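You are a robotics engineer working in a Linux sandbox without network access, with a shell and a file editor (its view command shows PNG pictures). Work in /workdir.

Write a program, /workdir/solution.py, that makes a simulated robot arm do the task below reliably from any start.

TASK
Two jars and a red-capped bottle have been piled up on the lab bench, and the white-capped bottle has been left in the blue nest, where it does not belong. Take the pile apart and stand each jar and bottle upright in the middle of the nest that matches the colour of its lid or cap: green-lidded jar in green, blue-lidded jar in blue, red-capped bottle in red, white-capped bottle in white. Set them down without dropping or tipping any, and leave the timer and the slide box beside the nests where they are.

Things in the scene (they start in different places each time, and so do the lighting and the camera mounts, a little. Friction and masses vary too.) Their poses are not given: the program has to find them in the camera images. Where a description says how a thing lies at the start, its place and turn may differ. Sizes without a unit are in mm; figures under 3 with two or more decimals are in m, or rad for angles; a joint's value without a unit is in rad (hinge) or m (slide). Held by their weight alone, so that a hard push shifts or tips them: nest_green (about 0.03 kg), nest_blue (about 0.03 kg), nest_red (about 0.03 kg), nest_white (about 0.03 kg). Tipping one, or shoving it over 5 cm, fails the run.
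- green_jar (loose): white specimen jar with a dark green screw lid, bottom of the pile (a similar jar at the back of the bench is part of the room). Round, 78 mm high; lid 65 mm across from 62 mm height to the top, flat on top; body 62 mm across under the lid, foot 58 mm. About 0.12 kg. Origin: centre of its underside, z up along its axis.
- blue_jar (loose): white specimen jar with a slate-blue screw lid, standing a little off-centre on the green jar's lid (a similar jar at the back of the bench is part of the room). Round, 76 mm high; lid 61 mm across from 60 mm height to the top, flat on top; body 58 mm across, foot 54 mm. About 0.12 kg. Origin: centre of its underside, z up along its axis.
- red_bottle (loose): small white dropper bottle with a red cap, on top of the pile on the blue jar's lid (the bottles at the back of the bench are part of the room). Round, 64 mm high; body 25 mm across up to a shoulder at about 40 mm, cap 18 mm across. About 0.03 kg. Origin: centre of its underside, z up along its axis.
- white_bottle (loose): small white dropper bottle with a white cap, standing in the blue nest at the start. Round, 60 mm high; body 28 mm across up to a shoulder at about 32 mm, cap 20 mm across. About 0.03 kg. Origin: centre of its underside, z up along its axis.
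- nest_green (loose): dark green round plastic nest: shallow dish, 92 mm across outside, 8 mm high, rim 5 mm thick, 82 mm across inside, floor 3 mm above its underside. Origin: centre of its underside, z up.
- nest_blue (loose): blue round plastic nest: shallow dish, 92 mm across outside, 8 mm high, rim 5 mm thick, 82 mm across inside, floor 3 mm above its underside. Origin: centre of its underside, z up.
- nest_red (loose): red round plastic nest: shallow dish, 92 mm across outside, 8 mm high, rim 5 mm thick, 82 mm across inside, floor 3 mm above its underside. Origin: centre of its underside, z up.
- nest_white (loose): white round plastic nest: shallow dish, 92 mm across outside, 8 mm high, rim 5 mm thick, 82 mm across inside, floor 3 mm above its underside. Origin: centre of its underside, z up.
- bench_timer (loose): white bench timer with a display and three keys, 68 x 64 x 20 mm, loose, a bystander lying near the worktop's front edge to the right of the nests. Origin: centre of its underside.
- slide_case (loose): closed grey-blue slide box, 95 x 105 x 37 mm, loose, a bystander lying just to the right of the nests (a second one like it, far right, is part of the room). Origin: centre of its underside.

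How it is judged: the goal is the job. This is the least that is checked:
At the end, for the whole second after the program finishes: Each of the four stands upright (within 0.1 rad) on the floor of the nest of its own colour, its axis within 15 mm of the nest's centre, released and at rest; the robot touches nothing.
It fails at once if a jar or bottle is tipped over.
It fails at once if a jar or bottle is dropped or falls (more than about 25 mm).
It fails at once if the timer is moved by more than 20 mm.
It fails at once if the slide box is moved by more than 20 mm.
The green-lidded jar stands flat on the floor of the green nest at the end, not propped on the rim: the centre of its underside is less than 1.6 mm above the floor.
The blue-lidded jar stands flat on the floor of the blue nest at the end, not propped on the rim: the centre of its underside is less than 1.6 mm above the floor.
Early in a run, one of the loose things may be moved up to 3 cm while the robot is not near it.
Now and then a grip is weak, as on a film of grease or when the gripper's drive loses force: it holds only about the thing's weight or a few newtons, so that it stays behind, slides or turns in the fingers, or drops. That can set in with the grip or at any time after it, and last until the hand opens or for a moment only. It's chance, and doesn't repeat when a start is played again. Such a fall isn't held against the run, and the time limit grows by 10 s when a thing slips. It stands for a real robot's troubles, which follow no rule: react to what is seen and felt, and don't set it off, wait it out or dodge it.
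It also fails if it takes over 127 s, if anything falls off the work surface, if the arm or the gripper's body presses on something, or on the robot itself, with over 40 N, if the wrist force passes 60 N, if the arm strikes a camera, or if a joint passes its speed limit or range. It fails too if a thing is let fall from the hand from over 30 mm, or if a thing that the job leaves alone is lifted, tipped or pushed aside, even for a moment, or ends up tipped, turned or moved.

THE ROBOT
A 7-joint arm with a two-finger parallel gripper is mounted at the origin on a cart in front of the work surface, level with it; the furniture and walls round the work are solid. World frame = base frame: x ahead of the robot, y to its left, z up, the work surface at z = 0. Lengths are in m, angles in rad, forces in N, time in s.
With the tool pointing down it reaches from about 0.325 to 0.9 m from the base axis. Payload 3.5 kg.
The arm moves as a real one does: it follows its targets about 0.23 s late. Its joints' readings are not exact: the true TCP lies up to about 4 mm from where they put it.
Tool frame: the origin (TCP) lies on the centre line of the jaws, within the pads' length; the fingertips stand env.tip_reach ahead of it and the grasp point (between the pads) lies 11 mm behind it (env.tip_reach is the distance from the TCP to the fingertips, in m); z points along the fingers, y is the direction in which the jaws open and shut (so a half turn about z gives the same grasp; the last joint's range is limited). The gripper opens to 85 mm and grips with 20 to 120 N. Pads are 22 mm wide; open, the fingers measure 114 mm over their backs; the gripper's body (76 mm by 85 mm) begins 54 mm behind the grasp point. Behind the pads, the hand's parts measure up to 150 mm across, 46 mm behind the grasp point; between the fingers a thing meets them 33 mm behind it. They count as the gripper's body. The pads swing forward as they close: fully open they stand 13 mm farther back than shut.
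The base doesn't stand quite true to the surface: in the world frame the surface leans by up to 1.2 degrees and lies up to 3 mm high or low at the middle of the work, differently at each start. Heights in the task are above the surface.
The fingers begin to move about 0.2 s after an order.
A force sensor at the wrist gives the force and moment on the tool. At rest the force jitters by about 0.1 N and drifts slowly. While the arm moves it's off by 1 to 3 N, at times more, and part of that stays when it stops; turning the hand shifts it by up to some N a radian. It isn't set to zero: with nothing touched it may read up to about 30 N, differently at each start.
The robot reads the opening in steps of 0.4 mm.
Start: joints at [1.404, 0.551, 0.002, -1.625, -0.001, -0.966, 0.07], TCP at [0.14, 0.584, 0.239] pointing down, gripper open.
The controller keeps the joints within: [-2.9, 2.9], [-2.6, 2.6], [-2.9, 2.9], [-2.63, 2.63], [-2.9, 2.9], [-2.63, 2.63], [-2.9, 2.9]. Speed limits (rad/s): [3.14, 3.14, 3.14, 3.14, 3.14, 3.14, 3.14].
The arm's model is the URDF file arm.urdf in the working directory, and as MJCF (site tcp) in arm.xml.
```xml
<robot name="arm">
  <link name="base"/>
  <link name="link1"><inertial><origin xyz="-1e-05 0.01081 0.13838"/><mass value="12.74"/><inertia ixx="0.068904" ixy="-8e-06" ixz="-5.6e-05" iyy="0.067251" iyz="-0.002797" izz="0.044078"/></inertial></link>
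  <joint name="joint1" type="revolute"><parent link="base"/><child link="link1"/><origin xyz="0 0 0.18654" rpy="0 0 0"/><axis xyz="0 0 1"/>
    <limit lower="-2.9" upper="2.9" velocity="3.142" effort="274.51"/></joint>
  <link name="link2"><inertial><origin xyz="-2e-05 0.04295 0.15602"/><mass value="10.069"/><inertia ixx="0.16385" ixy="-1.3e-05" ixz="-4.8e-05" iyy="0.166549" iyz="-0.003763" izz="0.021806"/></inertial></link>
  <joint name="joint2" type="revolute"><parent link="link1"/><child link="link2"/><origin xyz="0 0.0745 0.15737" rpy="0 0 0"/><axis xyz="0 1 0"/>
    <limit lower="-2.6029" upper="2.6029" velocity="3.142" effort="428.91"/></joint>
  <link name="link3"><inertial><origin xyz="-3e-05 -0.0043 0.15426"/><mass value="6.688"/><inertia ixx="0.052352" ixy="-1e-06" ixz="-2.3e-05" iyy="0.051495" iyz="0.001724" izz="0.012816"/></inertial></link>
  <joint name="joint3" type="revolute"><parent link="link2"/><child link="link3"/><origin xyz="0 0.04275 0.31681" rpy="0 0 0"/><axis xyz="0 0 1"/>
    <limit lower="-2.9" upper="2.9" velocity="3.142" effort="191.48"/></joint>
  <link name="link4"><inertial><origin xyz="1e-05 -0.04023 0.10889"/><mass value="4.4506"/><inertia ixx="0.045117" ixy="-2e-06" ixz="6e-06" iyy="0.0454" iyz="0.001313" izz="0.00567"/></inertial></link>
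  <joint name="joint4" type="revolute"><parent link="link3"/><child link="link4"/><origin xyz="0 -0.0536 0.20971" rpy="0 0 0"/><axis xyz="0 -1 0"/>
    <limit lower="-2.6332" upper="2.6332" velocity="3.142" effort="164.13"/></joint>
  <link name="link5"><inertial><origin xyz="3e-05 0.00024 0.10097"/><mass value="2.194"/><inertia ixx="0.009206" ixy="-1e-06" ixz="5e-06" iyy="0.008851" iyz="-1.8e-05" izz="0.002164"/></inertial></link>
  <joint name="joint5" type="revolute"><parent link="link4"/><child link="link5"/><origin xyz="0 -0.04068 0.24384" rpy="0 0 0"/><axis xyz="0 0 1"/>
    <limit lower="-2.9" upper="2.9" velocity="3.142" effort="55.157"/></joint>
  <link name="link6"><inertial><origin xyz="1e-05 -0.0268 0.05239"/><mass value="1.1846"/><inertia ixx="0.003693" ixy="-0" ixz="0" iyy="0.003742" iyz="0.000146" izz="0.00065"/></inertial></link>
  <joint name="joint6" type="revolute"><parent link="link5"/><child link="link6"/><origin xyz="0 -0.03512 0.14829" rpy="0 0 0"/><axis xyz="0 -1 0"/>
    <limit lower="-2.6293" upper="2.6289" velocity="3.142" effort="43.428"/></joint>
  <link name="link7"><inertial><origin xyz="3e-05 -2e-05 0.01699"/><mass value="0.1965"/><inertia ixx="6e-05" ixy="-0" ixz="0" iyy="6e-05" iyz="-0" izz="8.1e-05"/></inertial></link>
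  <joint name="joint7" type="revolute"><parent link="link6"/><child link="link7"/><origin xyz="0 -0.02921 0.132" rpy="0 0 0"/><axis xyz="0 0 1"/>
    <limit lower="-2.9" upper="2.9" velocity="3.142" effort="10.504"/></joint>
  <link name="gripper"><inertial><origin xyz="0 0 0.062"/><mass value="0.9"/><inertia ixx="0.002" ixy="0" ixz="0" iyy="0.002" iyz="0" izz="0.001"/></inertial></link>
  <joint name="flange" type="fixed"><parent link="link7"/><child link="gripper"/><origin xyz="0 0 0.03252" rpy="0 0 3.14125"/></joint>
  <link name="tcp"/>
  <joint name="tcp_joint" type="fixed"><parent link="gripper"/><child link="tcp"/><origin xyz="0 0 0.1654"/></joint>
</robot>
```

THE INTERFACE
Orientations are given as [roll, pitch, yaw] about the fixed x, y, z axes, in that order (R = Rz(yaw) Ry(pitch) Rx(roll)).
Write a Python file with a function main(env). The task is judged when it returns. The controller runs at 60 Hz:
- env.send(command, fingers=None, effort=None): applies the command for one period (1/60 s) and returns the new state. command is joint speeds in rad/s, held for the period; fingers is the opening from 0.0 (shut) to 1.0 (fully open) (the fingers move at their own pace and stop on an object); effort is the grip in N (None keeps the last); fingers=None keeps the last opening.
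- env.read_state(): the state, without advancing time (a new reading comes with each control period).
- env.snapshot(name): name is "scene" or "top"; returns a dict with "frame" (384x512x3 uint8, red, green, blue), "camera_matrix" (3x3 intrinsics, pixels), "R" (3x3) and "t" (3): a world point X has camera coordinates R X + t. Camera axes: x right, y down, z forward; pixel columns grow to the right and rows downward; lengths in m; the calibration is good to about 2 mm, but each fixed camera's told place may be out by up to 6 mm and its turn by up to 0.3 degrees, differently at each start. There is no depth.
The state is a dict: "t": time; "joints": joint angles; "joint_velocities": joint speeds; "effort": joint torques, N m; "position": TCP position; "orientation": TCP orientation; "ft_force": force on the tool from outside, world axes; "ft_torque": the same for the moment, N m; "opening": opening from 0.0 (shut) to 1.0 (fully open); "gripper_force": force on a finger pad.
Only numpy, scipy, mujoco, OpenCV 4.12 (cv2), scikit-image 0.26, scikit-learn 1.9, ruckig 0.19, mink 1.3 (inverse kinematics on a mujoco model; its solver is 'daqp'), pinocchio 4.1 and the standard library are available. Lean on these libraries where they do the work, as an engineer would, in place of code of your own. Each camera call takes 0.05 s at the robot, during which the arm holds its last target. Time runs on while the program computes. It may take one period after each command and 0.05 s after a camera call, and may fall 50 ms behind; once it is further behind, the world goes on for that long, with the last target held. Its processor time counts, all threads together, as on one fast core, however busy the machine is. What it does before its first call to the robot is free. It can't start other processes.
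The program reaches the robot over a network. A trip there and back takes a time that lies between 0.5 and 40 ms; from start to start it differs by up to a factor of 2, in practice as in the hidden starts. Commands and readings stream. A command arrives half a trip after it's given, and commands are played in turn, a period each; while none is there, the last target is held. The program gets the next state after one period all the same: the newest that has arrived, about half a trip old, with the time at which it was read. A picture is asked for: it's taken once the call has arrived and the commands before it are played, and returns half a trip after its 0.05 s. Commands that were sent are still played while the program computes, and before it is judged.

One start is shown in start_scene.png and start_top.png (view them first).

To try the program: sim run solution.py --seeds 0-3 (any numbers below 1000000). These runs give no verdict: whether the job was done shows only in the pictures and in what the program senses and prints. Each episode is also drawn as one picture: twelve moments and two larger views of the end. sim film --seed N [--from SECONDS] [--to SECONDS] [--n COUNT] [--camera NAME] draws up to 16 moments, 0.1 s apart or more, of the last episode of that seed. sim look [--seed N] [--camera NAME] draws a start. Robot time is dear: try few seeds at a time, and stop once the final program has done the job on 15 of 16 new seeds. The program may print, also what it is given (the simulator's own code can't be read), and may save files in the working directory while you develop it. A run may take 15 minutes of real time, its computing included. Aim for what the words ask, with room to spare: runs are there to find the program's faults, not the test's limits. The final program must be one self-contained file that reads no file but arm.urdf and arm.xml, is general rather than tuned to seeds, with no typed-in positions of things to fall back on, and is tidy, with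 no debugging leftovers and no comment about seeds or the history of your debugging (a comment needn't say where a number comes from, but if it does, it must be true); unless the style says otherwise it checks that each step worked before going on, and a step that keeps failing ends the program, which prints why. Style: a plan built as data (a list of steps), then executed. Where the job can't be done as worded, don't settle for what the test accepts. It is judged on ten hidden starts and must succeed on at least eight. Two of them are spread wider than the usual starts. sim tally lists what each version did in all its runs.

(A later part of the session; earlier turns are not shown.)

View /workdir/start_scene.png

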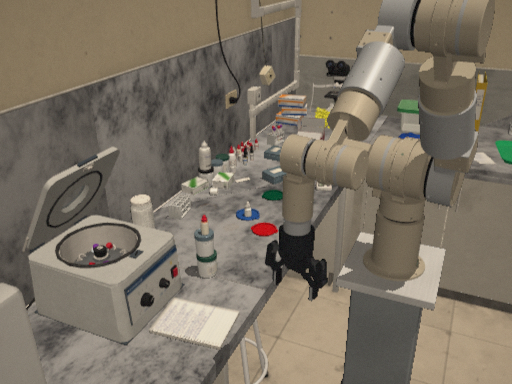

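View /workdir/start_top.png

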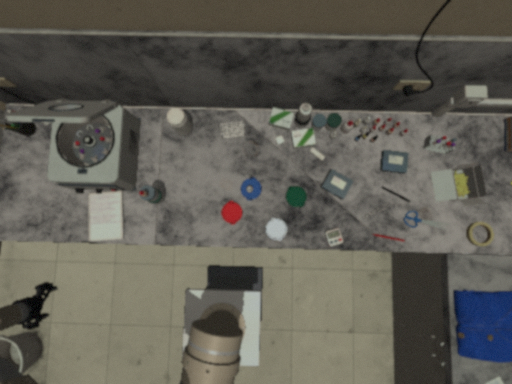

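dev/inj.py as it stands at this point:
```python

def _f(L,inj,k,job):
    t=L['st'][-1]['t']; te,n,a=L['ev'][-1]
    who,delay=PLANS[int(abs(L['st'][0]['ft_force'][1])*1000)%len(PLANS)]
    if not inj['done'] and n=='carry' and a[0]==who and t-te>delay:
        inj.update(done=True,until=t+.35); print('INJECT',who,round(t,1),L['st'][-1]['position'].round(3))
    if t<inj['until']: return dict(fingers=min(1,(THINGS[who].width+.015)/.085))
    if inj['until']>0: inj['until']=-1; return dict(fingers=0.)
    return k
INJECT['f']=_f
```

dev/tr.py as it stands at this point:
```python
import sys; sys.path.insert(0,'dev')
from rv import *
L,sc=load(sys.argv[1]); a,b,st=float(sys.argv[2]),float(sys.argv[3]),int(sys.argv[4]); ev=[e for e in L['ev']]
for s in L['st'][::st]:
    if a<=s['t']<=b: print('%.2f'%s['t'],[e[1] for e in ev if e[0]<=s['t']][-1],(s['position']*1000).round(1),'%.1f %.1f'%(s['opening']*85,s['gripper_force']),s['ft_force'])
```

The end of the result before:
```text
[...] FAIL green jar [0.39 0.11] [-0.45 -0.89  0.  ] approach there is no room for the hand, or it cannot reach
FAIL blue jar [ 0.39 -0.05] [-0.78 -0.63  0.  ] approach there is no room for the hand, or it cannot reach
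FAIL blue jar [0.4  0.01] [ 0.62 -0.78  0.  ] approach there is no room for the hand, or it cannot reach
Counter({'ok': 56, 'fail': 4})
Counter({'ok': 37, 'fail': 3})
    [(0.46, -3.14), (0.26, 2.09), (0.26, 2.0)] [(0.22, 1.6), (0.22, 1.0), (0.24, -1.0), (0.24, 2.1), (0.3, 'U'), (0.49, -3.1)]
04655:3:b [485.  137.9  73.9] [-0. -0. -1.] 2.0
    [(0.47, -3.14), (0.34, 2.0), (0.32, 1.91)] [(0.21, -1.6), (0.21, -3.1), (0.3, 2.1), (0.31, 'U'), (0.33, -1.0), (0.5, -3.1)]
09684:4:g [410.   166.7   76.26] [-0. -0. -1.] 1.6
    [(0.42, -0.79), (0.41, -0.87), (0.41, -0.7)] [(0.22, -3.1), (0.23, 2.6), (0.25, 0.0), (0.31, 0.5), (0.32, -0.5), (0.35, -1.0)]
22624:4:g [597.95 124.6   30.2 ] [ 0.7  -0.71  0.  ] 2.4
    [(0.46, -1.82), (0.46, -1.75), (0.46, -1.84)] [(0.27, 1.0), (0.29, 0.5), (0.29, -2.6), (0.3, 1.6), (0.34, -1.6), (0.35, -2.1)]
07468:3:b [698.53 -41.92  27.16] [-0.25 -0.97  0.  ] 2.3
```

```bash
cd /workdir; r(){ (cat trial.py dev/inj.py; echo "PLANS=[$1]") > inj.py; sim run inj.py --seeds $2 | grep -v drawn; }
r "('blue jar',1.0)" 13; r "('green jar',0.7)" 18-19
```

```text
seed 13: ran (120.23 s, 1.24 s of it while the program computed)
  peaks (forces smoothed over 0.04 s; joint_speed as a share of its limit): {'wrist_N': 7.78, 'joint_speed': 0.57}
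  printed:
    13.6 survey: rb 0.49 bj 0.58 gj 0.58 gn 0.67 bn 0.67 rn 0.75 wn 0.67 wb 0.65
    27.8 look: rb 0.66[0.7, -2.3, 0.0]
    41.6 look: wb 0.54[-0.9, 1.8, 0.0]
    46.4 s: grip (blue jar) failed: the grip is weak
    49.6 look: bj 0.59[2.8, 0.5, 0.0]
    INJECT blue jar 56.3 [0.625 0.116 0.167]
    57.3 s: carry (blue jar) failed: it slipped from the fingers
    61.2 look: bj 0.50[-72.3, -171.1, -3.4]INVERTED
    80.1 look: bj 0.50[-25.0, 29.4, -47.8]LYING
    97.0 look: bj 0.66[3.0, 6.0, 0.0]
    102.0 s: grip (green jar) failed: the grip is weak
    105.2 look: gj 0.61[2.3, 0.7, 0.0]
    118.5 look: gj 0.58[0.7, 0.7, 0.0]
    All four stand in their nests: red bottle 2.4 mm off centre, white bottle 2.0 mm off centre, blue jar 6.7 mm off centre, green jar 1.0 mm off centre
    data/r_04655.pkl dz [1.4, 0.3, 1.4, 3.4, -0.0]
1 run
seed 18: ran (103.27 s, 1.61 s of it while the program computed)
  peaks (forces smoothed over 0.04 s; joint_speed as a share of its limit): {'wrist_N': 12.53, 'joint_speed': 0.57}
  printed:
    12.6 survey: rb 0.50 bj 0.54 gj 0.47 gn 0.60 bn 0.65 rn 0.76 wn 0.61 wb 0.69
    26.4 look: rb 0.57[0.0, -1.6, 0.0]
    40.0 look: wb 0.58[-0.4, 0.0, -0.0]
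    53.7 look: bj 0.64[0.0, -1.4, 0.0]
    INJECT green jar 60.2 [0.471 0.178 0.097]
    61.5 s: carry (green jar) failed: it slipped from the fingers
    64.9 look: gj 0.51[-65.1, -30.7, 76.4]INVERTED
    84.3 look: gj 0.50[-37.7, 14.4, -47.9]LYING
    101.6 look: gj 0.58[3.0, -6.7, 0.0]
    All four stand in their nests: red bottle 1.6 mm off centre, white bottle 0.4 mm off centre, blue jar 1.4 mm off centre, green jar 7.3 mm off centre
    data/r_09684.pkl dz [2.5, -0.8, 0.8, 0.6, 6.1]
seed 19: ran (85.75 s, 1.13 s of it while the program computed)
  peaks (forces smoothed over 0.04 s; joint_speed as a share of its limit): {'wrist_N': 12.03, 'joint_speed': 0.63}
  printed:
    13.6 survey: rb 0.53 bj 0.57 gj 0.61 gn 0.66 bn 0.64 rn 0.78 wn 0.66 wb 0.71
    27.5 look: rb 0.63[1.4, -1.4, 0.0]
    41.7 look: wb 0.58[0.0, 0.0, 0.0]
    55.8 look: bj 0.71[0.7, 1.6, 0.0]
    INJECT green jar 62.2 [0.6   0.142 0.094]
    63.6 s: carry (green jar) failed: it slipped from the fingers
    67.0 look: gj 0.59[-95.2, -117.7, 28.8]LYING
    84.0 look: gj 0.62[3.7, 4.6, 0.0]
    All four stand in their nests: red bottle 2.0 mm off centre, white bottle 0.0 mm off centre, blue jar 1.7 mm off centre, green jar 5.9 mm off centre
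    data/r_07505.pkl dz [0.0, 0.3, -0.6, 5.2]
2 run
```

```bash
cd /workdir; python3 dev/tr.py 04655 45.6 46.7 6; echo; python3 dev/tr.py 04655 101.2 102.3 6; sed -n '/^class Scene/,$p' solution.py
```

```text
45.61 grip [549.2 193.8 126.9] 79.2 0.0 [-1.36 13.19  3.56]
45.71 grip [549.2 193.7 126.8] 72.9 0.0 [-1.2  13.17  3.58]
45.81 grip [549.2 193.7 126.7] 66.9 0.0 [-1.12 12.94  3.57]
45.91 grip [549.1 193.7 126.6] 60.5 0.0 [-0.61 13.26  3.34]
46.01 grip [549.5 193.8 126.9] 58.5 27.9 [-0.78 12.97 11.68]
46.11 grip [549.5 193.8 126.9] 58.5 26.5 [-1.07 12.89  5.01]
46.21 grip [549.3 193.8 126.6] 58.9 12.7 [-1.08 13.18  3.69]
46.31 grip [549.1 193.7 126.6] 58.9 9.9 [-1.19 13.25  3.24]
46.41 release [549.  193.7 126.6] 58.9 9.9 [-1.02 13.37  3.46]
46.51 release [548.9 193.6 126.6] 58.9 9.8 [-1.01 13.26  3.43]
46.61 release [548.8 193.6 126.7] 58.5 30.4 [-1.29 13.4   7.53]

101.23 grip [543.9 189.7  50.9] 79.2 0.0 [-1.28 13.49  3.53]
101.33 grip [543.9 189.7  50.7] 72.9 0.0 [-1.17 13.38  3.43]
101.43 grip [543.7 189.5  50.7] 66.9 0.1 [-2.31 12.85  3.61]
101.53 grip [544.4 189.7  51.1] 62.9 28.0 [-1.01 13.78  3.16]
101.63 grip [544.3 189.6  51. ] 62.9 28.4 [-0.95 14.12  8.47]
101.73 grip [544.1 189.6  50.7] 63.3 15.3 [-0.47 13.56  3.46]
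101.83 grip [543.5 189.3  50.9] 63.7 3.2 [-1.41 13.6   3.57]
101.93 grip [543.6 189.4  51.4] 63.7 2.9 [-1.19 13.6   3.31]
102.03 release [543.6 189.4  51.7] 63.7 2.7 [-1.3  13.43  3.21]
102.13 release [543.6 189.4  51.8] 63.7 2.7 [-1.24 13.45  3.23]
102.23 release [543.7 189.4  52.1] 68.5 0.0 [-0.76 13.33  3.47]
class Scene:
    """What is known of the cameras, the bench and the things on it."""

    def __init__(self, cameras):
        self.cameras = cameras
        self.bench = Bench(np.zeros(3))
        self.things = {}
        self.views = []     # of the last look

    def blockers(self, *but):
        """Cylinders of the jars and bottles, a little enlarged, that may hide something."""
        return [(base, axis, length, radius + 0.002)
                for name, thing in self.things.items() if name in THINGS and name not in but
                for base, axis, length, radius in thing.cylinders()]

    def standing(self, name, point, height):
        return Placed(SHAPES[name], self.bench.above(point, height), self.bench.normal)

    def survey(self, frames, finger_shots):
        """Find everything for the first time, and calibrate on it and on the fingertips."""
        told = self.cameras
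        views = {name: View(told[name], frames[name]) for name in told}
        marks = []
        for name, frame, position, rotation in finger_shots:
            point, pixel, explained = find_fingertips(views[name], frame, position, rotation)
            if explained > 0.6:
                marks.append((name, point, pixel))
        for name in told:
            if not any(mark[0] == name for mark in marks):
                raise StepFailed(f"the {name} camera did not find the fingertips")
        self.cameras, self.bench = adjust(told, marks, {}, [])
        for name, view in views.items():
            view.camera = self.cameras[name]
        heights = self.detect(views)

        sightings, centres = [], {}
        for name, thing in self.things.items():
            outlines = {camera: Outline(view, thing, self.blockers(name)) for camera, view in views.items()}
            if name != "white bottle" and all(outline.share > 0.6 for outline in outlines.values()):
                sightings += [(camera, name, outline.best_pixel()) for camera, outline in outlines.items()]
                centres[name] = thing.centre, heights[name] + thing.shape.height / 2
        self.cameras, self.bench = adjust(told, marks, centres, sightings)
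        for name, view in views.items():
            view.camera = self.cameras[name]
        self.views = list(views.values())
        for name, thing in self.things.items():
            self.things[name] = fit(self.views, self.standing(name, thing.base, heights[name]), self.blockers(name), 0.006)
            if self.things[name].score < SEEN:
                raise StepFailed(f"the {name} was not found")

    def detect(self, views):
        """Search the area for the pile, the nests and the white bottle. Returns their heights."""
        top, both, self.things = views["top"], list(views.values()), {}
        heights = dict(zip(PILE, np.cumsum([0.0] + [THINGS[name].height for name in PILE])))
        piles = []
        for point in blobs(top, top.like("red"), heights["red bottle"] + 0.052, 0.010, 3):
            pile, blockers = {}, []
            for name in reversed(PILE):
                reach, rise = (0.021, 0.003) if pile else (0.009, 0.012)
                guess = Placed(THINGS[name], point - UP * THINGS[name].height, UP) if pile \
                    else self.standing(name, point, heights[name])
                pile[name] = fit(both, guess, blockers, reach, rise)
                point, blockers = pile[name].base, blockers + pile[name].cylinders()
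            piles.append(pile)
        self.things.update(max(piles, key=lambda pile: sum(thing.score for thing in pile.values())))

        for name, shape in NESTS.items():
            colour, heights[name] = shape.parts[0][4], 0.0
            image = top.image.min(axis=2) if colour == "white" else top.like(colour)
            point = blobs(top, image, 0.006, shape.radius, 1)[0]
            self.things[name] = fit(both, self.standing(name, point, 0.0), self.blockers(), 0.009, 0.012)

        heights["white bottle"] = NEST_FLOOR
        guess = Placed(THINGS["white bottle"], self.things["blue nest"].base + UP * NEST_FLOOR, UP)
        self.things["white bottle"] = fit(both, guess, self.blockers(), 0.030)
        return heights

    def track(self, frames, expected, missing):
        """Bring the poses up to date.

        `expected` gives the poses at which things were set down since the last look, and
        `missing` names the things that were lost from the hand.
        """
        views = [View(self.cameras[name], frames[name]) for name in self.cameras]
        changes = [new.change_from(old) for new, old in zip(views, self.views)]
        earlier, missing = dict(self.things), sorted(missing)
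        self.things.update(expected)
        for name in (*reversed(PILE), "white bottle", *NESTS):
            thing, blockers = self.things[name], self.blockers(name, *missing)
            if name in missing:
                continue
            if name in expected:
                found = refit(views, thing, blockers)
                if found.score < SEEN:
                    missing.append(name)
                elif name == "white bottle" and apart(found.base, thing.base) < 0.013:
                    # On white it runs together with its shadow, so the hand knows its place better.
                    found = replace(found, base=0.7 * thing.base + 0.3 * found.base)
                self.things[name] = found
            elif self.touched(thing, views, changes):
                before, found = fit(self.views, thing, blockers, 0.006), refit(views, thing, blockers)
                if found.score < 0.65 * before.score:
                    missing.append(name)
                elif apart(found.base, before.base) > 0.004:
                    self.things[name] = found
        for name in list(missing):
            if name in NESTS:
                raise StepFailed(f"the {name} is not to be seen")
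            self.things[name] = self.search(name, earlier[name], views, changes, missing)
            missing.remove(name)
        self.views = views

    @staticmethod
    def touched(thing, views, changes):
        """Whether a picture has changed where the thing is."""
        points = thing.centre + grid(1, 1, 0, step=0.5) * thing.shape.radius
        return any(sample(change, view.camera.project(points)[None]).max() > 0.12
                   for view, change in zip(views, changes))

    def support(self, point, *but):
        """Height above the bench of what a thing at this point would stand on."""
        heights = [0.0]
        for name, thing in self.things.items():
            if name not in but and thing.upright and apart(point, thing.base) < thing.shape.radius - 0.003:
                heights.append(NEST_FLOOR if name in NESTS else self.bench.height_of(thing.base) + thing.shape.height)
        return max(heights)

    def search(self, name, earlier, views, changes, missing):
        """Find a lost thing, upright or on its side, where it was or where the picture has changed."""
        shape, blockers = THINGS[name], self.blockers(*missing)
        top, change = next(pair for pair in zip(views, changes) if pair[0].camera.overhead)
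        points = bench_grid(0.004, 0.10) + UP * shape.radius
        plan = cv2.GaussianBlur(sample(change, top.camera.project(points)), (0, 0), 0.7 * shape.radius / 0.004)
        peaks = (plan == cv2.dilate(plan, np.ones((9, 9)))) & (plan > 0.07)
        spots = list(points[peaks][np.argsort(-plan[peaks])[:4]])

        marked = [new.since(old) for new, old in zip(views, self.views)]

        def placed(guess, reach, rise=0.0, fine=True):
            """Fit and rate a guess. Edges that were there before the thing came are no evidence of it."""
            if np.linalg.norm(guess.centre - earlier.centre) < 0.02 and abs(guess.axis[2] - earlier.axis[2]) < 0.5:
                thing = fit(views, guess, blockers, min(reach, 0.012), rise, fine)
                return thing.score - 0.1, thing
            thing = fit(marked + views if fine else marked, guess, blockers, reach, rise, fine)
            return thing.score - 0.5 * max(score_of(self.views, thing, blockers), 0.1), thing

        def lying(centre, angle):
            floor = self.support(centre, *THINGS)
            centre = self.bench.above(centre, floor + shape.radius - 0.001)
            return Placed(shape, centre - heading(angle) * shape.height / 2, heading(angle))

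        def inverted(point):
            return Placed(shape, self.bench.above(point, self.support(point, *THINGS) + shape.height), -UP)

        guesses = [earlier]
        for spot in spots + [earlier.centre]:
            for height in {self.support(spot, *missing), self.support(spot, *THINGS)}:
                guesses.append(self.standing(name, spot, height))
        for spot in spots:
            guesses += [lying(spot, angle) for angle in np.arange(12) * np.pi / 6]
            if name in JARS:
                guesses.append(inverted(spot))
        found = sorted((placed(guess, 0.024, fine=False) for guess in guesses), key=lambda pair: pair[0])

        refined = []
        for _, thing in found[-5:]:
            if thing.upright:
                ignored = missing if self.bench.height_of(thing.base) > 0.03 else THINGS
                refined.append(placed(self.standing(name, thing.base, self.support(thing.base, *ignored)), 0.006))
            elif thing.inverted:
                refined.append(placed(inverted(thing.base), 0.006))
            else:
                angle = np.arctan2(thing.axis[1], thing.axis[0])
                refined += [placed(lying(thing.centre, angle + turn), 0.003, 0.003) for turn in np.linspace(-0.27, 0.27, 7)]
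        rating, best = max(refined, key=lambda pair: pair[0])
        if rating < 0.2:
            raise StepFailed(f"the {name} is not to be seen")
        return best

    def clearance(self, centres, radii, but):
        """Least gap between spheres and the room or the other jars and bottles."""
        gaps = [thing.distance(centres) for name, thing in self.things.items() if name in THINGS and name != but]
        gaps += [np.linalg.norm(np.maximum(np.maximum(low - centres, centres - high), 0), axis=1) for low, high in ROOM]
        return (np.min(gaps, axis=0) - radii).min()

    def astray(self, name):
        """How far a thing is from standing in the middle of its nest."""
        thing = self.things[name]
        if not thing.upright or self.bench.height_of(thing.base) > 0.02:
            return np.inf
        return apart(thing.base, self.things[HOME[name]].base)

    def in_the_way(self, other, name):
        """Whether `other` stands on a thing or takes up its place in its nest."""
        a, b = self.things[other], self.things[name]
        on_top = a.base[2] > b.top - 0.01 and apart(a.base, b.base) < a.shape.radius + b.shape.radius
        place = self.things[HOME[name]].base + UP * 0.015
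        return other != name and (on_top or a.distance(place) < b.shape.radius + 0.005)


# ---------------------------------------------------------------------- job

LOOKOUT = np.array([0.17, -0.39, 0.29])    # where the hand hides nothing from either camera
# Poses above the pile's height at which the fingertips are shown: camera, TCP, tilt outwards.
SHOWINGS = (("scene", (0.42, 0.42, 0.28), 0.0), ("scene", (0.33, 0.28, 0.28), 0.0),
            ("scene", (0.40, 0.05, 0.28), 0.0), ("top", (0.64, 0.16, 0.31), 1.25),
            ("top", (0.66, -0.06, 0.31), 1.25), ("top", (0.60, -0.28, 0.31), 1.25))
ALL_ROUND = np.linspace(-np.pi, np.pi, 24, endpoint=False)
GRIP_FORCE = 25.0
CARRY_HEIGHT = 0.048    # of a thing's underside: clears the timer and the slide box
WELL_CENTRED = 0.007    # a thing farther than this from its nest's centre is set down again
CENTRED = 0.010         # the most that is accepted in the end


def hand_spheres(position, rotation, opening):
    """Centres and radii of spheres that stand for the hand and wrist."""
    finger = opening / 2 + 0.006
    balls = [(side * y, z, r) for side in (-1, 1)
             for y, z, r in ((finger, -0.003, 0.012), (finger, -0.022, 0.013), (0.053, -0.05, 0.022), (0.048, -0.08, 0.022))]
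    balls += [(0, -0.10, 0.044), (0, -0.14, 0.044), (0, -0.19, 0.05), (0, -0.25, 0.06), (0, -WRIST_BACK, 0.09)]
    y, z, radii = np.array(balls).T
    return position + np.outer(y, rotation[:, 1]) + np.outer(z, rotation[:, 2]), radii


@dataclass
class Hold:
    """How a thing is to be moved: the hand's (position, rotation) where it grips and where it lets go."""
    name: str
    pick: tuple
    place: tuple
    opening: float      # of the fingers on the way to it
    slanted: bool       # it is not upright, and is gripped at a slant
    width: float = 0.0  # of the fingers once they have closed on it


class Job:
    """The actions that the plan's steps name. Each raises StepFailed if it did not work."""

    def __init__(self, env):
        self.env, self.arm = env, Arm(env)
        self.scene, self.finger_shots = None, []
        self.hold = None
        self.unloaded = 0.0     # vertical force read with the hand empty
        self.expected, self.missing = {}, set()     # what has changed since the last look
        self.placings = Counter()
        self.rechecked, self.hemmed_in = set(), set()

    def picture(self, camera, count=2):
        return np.mean([self.env.snapshot(camera)["frame"] for _ in range(count)], axis=0, dtype=np.float32)

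    def clear_height(self):
        """A height of the TCP at which the empty hand clears everything."""
        tops = [thing.top for thing in self.scene.things.values()]
        return max(tops + [0.10]) + 0.05 if tops else 0.28

    def stand_back(self):
        """Take the empty hand to the lookout and get a picture from each camera."""
< truncated lines 281-283 >
        arm.settle(0.01)
        return {name: self.picture(name) for name in self.scene.cameras}

    def by_room(self, name, options, opening):
        """Of (preference, position, rotation) options, the poses that leave the hand room, best first."""
        rated = []
        for preference, position, rotation in options:
            centres, radii = hand_spheres(position, rotation, opening)
            over_bench = min(self.scene.bench.height_of(c) - r for c, r in zip(centres, radii) if r > 0.02)
            gap = min(self.scene.clearance(centres, radii, name), over_bench - 0.008, 0.02)
            if gap > 0:
                rated.append((gap + preference, position, rotation))
        return [option[1:] for option in sorted(rated, key=lambda option: -option[0])]

    def pick_options(self, thing):
        """Poses of the hand that grip a thing. Gripped at a slant, it can be given a quarter turn."""
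        point = thing.grip[0]
        if thing.upright:
            return [(-0.003 * abs(yaw), point - UP * thing.shape.depth, tool_frame(-UP, heading(yaw)))
                    for yaw in np.linspace(-1.5, 1.5, 21)]
        if thing.inverted:
            slants = [unit(heading(angle) - UP) for angle in ALL_ROUND]
            return [(-0.01 * fingers[1], point + 0.008 * fingers, tool_frame(fingers, np.cross(UP, fingers)))
                    for fingers in slants]
        height = self.scene.bench.height_of(point) - self.scene.support(point, *THINGS)
        options = []
        for slant in (0.2, 0.35, 0.52, 0.65, 0.79, 0.95):
            fingers = -np.cos(slant) * UP - np.sin(slant) * thing.axis
            # As deep as leaves the pads' lowest corner 3 mm above the ground.
            depth = min((height - 0.003 - PAD_WIDTH / 2 * np.sin(slant)) / np.cos(slant) - self.env.tip_reach, 0.012)
            options.append((-0.01 * abs(slant - 0.79), point + fingers * depth,
                            tool_frame(fingers, np.cross(UP, thing.axis))))
        return options

    def place_options(self, name, position, rotation):
        """Poses of the hand that stand a thing, gripped from this pose, in the middle of its nest.

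        An inverted thing needs two quarter turns, so it is first laid on its side where it is.
        """
        scene, thing = self.scene, self.scene.things[name]
        if thing.inverted:
            righting = Rotation.align_vectors([rotation[:, 2] * [1, 1, 0]], [UP])[0]
            goal = scene.bench.above(thing.centre, scene.support(thing.centre, *THINGS) + thing.shape.radius)
        else:
            righting = Rotation.identity() if thing.upright else Rotation.align_vectors([UP], [thing.axis])[0]
            goal = scene.things[HOME[name]].base + UP * (NEST_FLOOR + thing.shape.height / 2)
        options = []
        for angle in np.linspace(-1.5, 1.5, 21) if thing.upright else ALL_ROUND:
            turn = (Rotation.from_rotvec(UP * angle) * righting).as_matrix()
            turned = turn @ rotation
            # A slanted hand keeps to the left, away from the timer and the slide box.
            preference = -0.003 * abs(angle) if thing.upright else -0.01 * turned[1, 2]
            options.append((preference, goal + turn @ (position - thing.centre), turned))
        return options

    def choose_hold(self, name):
        thing = self.scene.things[name]
        opening = min(thing.shape.width + (0.032 if thing.upright else 0.024), MAX_OPENING)
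        for position, either in self.by_room(name, self.pick_options(thing), opening):
            for rotation in self.arm.half_turns(position, either):
                start = self.arm.descent_to(position, rotation)
                if start is None:
                    continue
                for place in self.by_room(name, self.place_options(name, position, rotation), opening):
                    end = self.arm.descent_to(*place)
                    # An upright thing goes in a straight line, on which the last joint cannot unwind.
                    if end is not None and not (thing.upright and abs(end[6] - start[6]) > 3.0):
                        return Hold(name, (position, rotation), place, opening, not thing.upright)
        self.hemmed_in.add(name)
        raise StepFailed("there is no room for the hand, or it cannot reach")

    def slipping(self):
        return self.narrowed() or self.arm.state["gripper_force"] < 0.65 * GRIP_FORCE

    def narrowed(self):
        return self.arm.opening < self.hold.width - 0.003

    def dropped(self):
        return self.arm.opening < 0.5 * self.hold.width

    # Steps that see.

    def show_fingertips(self):
        arm, cameras = self.arm, {}
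        for name in ("scene", "top"):
            shot = self.env.snapshot(name)
            cameras[name] = Camera(shot["camera_matrix"], shot["R"], -shot["R"].T @ shot["t"])
        self.scene, self.finger_shots = Scene(cameras), []
        arm.order_fingers(0.0, GRIP_FORCE)
        arm.rise(self.clear_height())
        for name, position, tilt in SHOWINGS:
            position = np.array(position)
            fingers = np.sin(tilt) * unit(position * [1, 1, 0]) - np.cos(tilt) * UP
            arm.swing(position, arm.half_turns(position, tool_frame(fingers, cameras[name].eye - position))[0])
            arm.settle(0.002)
            before = arm.mean_reading("joints", 3)
            frame = self.picture(name)
            self.finger_shots.append((name, frame, *arm.pose((before + arm.mean_reading("joints", 3)) / 2)))

    def survey(self):
        self.scene.survey(self.stand_back(), self.finger_shots)
        self.arm.wait(0.15)
        self.arm.rezero()

    def look(self):
        self.scene.track(self.stand_back(), self.expected, self.missing)
        self.expected, self.missing = {}, set()

    def tolerance(self, name):
        """Setting a thing down a second time is worth it once, and while there is time."""
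        return WELL_CENTRED if self.placings[name] < 2 and self.arm.state["t"] < 95 else CENTRED

    def check(self, name):
        astray = self.scene.astray(name)
        if astray > self.tolerance(name):
            raise StepFailed(f"it stands {astray * 1000:.0f} mm from the centre" if np.isfinite(astray)
                             else "it does not stand in its nest")

    # Steps that move a thing.

    def approach(self, name):
        """Bring the open hand to just short of the thing, and see that it is still there."""
        arm, thing = self.arm, self.scene.things[name]
        for other in THINGS:
            if self.scene.in_the_way(other, name):
                raise StepFailed(f"the {other} is in the way")
        self.hold = self.choose_hold(name)
        (position, rotation), opening = self.hold.pick, self.hold.opening
        arm.order_fingers(opening, GRIP_FORCE)
        above = np.array([*position[:2], thing.top + 0.022])
        arm.swing(np.array([*position[:2], self.clear_height() + (0.06 if self.hold.slanted else 0)]), rotation)
        arm.line(above)
        arm.settle()
        if name not in self.rechecked:
            view = View(self.scene.cameras["scene"], self.picture("scene", 1))
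            hand = [(centre - UP * r, UP, 2 * r, r) for centre, r in zip(*hand_spheres(above, rotation, opening))]
            blockers = self.scene.blockers(name) + hand
            found, before = (refit([v], thing, blockers) for v in (view, self.scene.views[0]))
            if apart(found.base, before.base) > 0.009 and found.score > SEEN and Outline(view, thing, blockers).share > 0.5:
                self.rechecked.add(name)
                raise StepFailed("it has moved since the last look")

    def grip(self, name):
        arm, width, height = self.arm, self.scene.things[name].grip[1], self.hold.pick[0][2]
        self.unloaded = zero = arm.mean_reading("ft_force", 3)[2]
        self.missing.add(name)
        self.rechecked.discard(name)
        if self.hold.slanted:
            blocked = arm.feel_down(height + 0.008, 0.04, zero, 4.0)
            if not blocked and arm.feel_down(height, 0.012, zero):
                arm.line(arm.pose()[0] + UP * 0.002)
        else:
            blocked = arm.feel_down(height, 0.08, zero, 5.0)
        if blocked:
            raise StepFailed("the fingers met something on the way down")
        arm.settle()
        arm.ramp_fingers(width - 0.008, 0.06)
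        arm.order_fingers(0.0)
        arm.wait(0.3)
        self.hold.width = arm.opening
        if abs(arm.opening + 0.002 - width) > 0.005:
            raise StepFailed(f"the fingers closed to {arm.opening * 1000:.0f} mm")
        if self.slipping():
            raise StepFailed("the grip is weak")

    def lift(self, name):
        """Lift far enough for the fingers to lose a thing that stays behind."""
        arm = self.arm
        slipped = arm.line(arm.pose()[0] + UP * 0.04, None, 0.10, 0.5, self.slipping)
        if not slipped:
            arm.settle(0.003)
        if slipped or self.slipping():
            if self.narrowed():
                arm.wait(0.5)   # shutting fingers reach forward, so the hand must not come back yet
            else:
                arm.halt()
            raise StepFailed("it slips in the fingers")

    def carry(self, name):
        """Bring the thing upright over its nest, no higher than what lies on the way demands."""
        arm, scene, hold = self.arm, self.scene, self.hold
        position, (rest, rotation) = arm.pose()[0], hold.place
        goal = rest + UP * (CARRY_HEIGHT - NEST_FLOOR)
        if hold.slanted:
            height = self.clear_height() + 0.11
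            arm.line(np.array([*position[:2], height]))
            arm.swing(np.array([*goal[:2], height]), rotation, 0.7)
            legs = [(goal, rotation)]
        else:
            track, hang = np.linspace(position, goal, 30), scene.bench.height_of(rest)
            level, last = max(position[2], goal[2]), 0
            for other in set(THINGS) - {name}:
                thing = scene.things[other]
                near = np.flatnonzero(apart(track, thing.centre) < thing.shape.radius + 0.085)
                if len(near):
                    level, last = max(level, thing.top + 0.025 + hang), max(last, near[-1])
            legs = [(np.array([*position[:2], level]), None),
                    (np.array([*track[last, :2], level]), rotation if last > 20 else None), (goal, rotation)]
        for point, turn in legs:
            if np.linalg.norm(point - arm.pose()[0]) > 0.001 or turn is not None:
                if arm.line(point, turn, 0.3, 0.9, self.dropped):
                    break
        arm.settle(0.002)
        if self.dropped():
            raise StepFailed("it slipped from the fingers")

    def set_down(self, name):
        """Lower by feel all the way: a thing that has slid in the fingers touches early."""
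        arm, rest = self.arm, self.hold.place[0]
        zero = arm.mean_reading("ft_force", 5)[2]
        stages = (rest[2] + 0.005, 0.03), (rest[2] - 0.009, 0.01)
        if not any(arm.feel_down(height, speed, zero, stop=self.dropped) for height, speed in stages):
            raise StepFailed("it was not felt to touch the nest")
        if self.dropped():
            raise StepFailed("it slipped from the fingers")
        if not self.scene.things[name].inverted:
            self.expected[name] = self.scene.standing(name, self.scene.things[HOME[name]].base, NEST_FLOOR)
            self.missing.discard(name)
            self.placings[name] += 1

    def put_down(self):
        """After a failure, lower whatever is still in the hand onto what is under it."""
        arm, hold = self.arm, self.hold
        if hold is None or not hold.width or self.dropped():
            return
        position = arm.pose()[0]
        lowest = hold.pick[0][2] if apart(position, hold.pick[0]) < 0.01 else hold.place[0][2] - 0.006
        if position[2] > lowest + 0.003:
            arm.feel_down(lowest, 0.03, self.unloaded, stop=self.dropped)

    def release(self):
        """Open the fingers where they are and draw the hand off."""
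        arm, hold, self.hold = self.arm, self.hold, None
        if hold is None or not hold.width:
            return
        wide = min(THINGS[hold.name].width + 0.024, MAX_OPENING)
        arm.ramp_fingers(wide, 0.08)
        if arm.opening < wide - 0.008:
            arm.wait(0.4)
        position, rotation = arm.pose()
        arm.line(position - rotation[:, 2] * 0.05, speed=0.15, acceleration=0.8)
        if hold.slanted:
            arm.rise(self.clear_height() + 0.08)


# --------------------------------------------------------------------- plan

@dataclass(frozen=True)
class Step:
    action: str         # a method of Job
    thing: str = None

    def __str__(self):
        return self.action.replace("_", " ") + (f" ({self.thing})" if self.thing else "")


PREPARE = [Step("show_fingertips"), Step("survey")]
RECOVER = [Step("put_down"), Step("release"), Step("look")]
ORDER = ("red bottle", "white bottle", "blue jar", "green jar")
TRIES = 3


def build_plan(names, inverted=()):
    """The steps that take these things to their nests, and a last check of all four."""
    plan = []
    for name in names:
        move = [Step(action, name) for action in ("approach", "grip", "lift", "carry", "set_down")]
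        move += [Step("release"), Step("look")]
        plan += move * (2 if name in inverted else 1) + [Step("check", name)]
    return plan + [Step("check", name) for name in ORDER]


def replan(job):
    """A plan for the things not yet in place: each after those in its way, and last if it is hemmed in."""
    names, ordered = [name for name in ORDER if job.scene.astray(name) > job.tolerance(name)], []
    while names:
        ordered.append(min(names, key=lambda name: (any(job.scene.in_the_way(other, name) for other in names),
                                                    name in job.hemmed_in)))
        names.remove(ordered[-1])
    return build_plan(ordered, [name for name in ordered if job.scene.things[name].inverted])


def execute(job, plan):
    """Run the steps in turn. Returns the one that failed, if any."""
    for step in plan:
        try:
            getattr(job, step.action)(*filter(None, [step.thing]))
        except StepFailed as reason:
            print(f"{job.arm.state['t']:.1f} s: {step} failed: {reason}")
            return step
    return None


def main(env):
    job, failures = Job(env), Counter()
    failed = execute(job, PREPARE + build_plan(ORDER))
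    while failed:
        failures[failed] += 1
        if failures[failed] == TRIES:
            print(f"Giving up: {failed} failed {TRIES} times.")
            return
        recovery = PREPARE if failed in PREPARE else [] if failed.action == "check" else RECOVER
        failed = execute(job, recovery) or execute(job, replan(job))
    print("All four stand in their nests:",
          ", ".join(f"{name} {job.scene.astray(name) * 1000:.1f} mm off centre" for name in ORDER))
```

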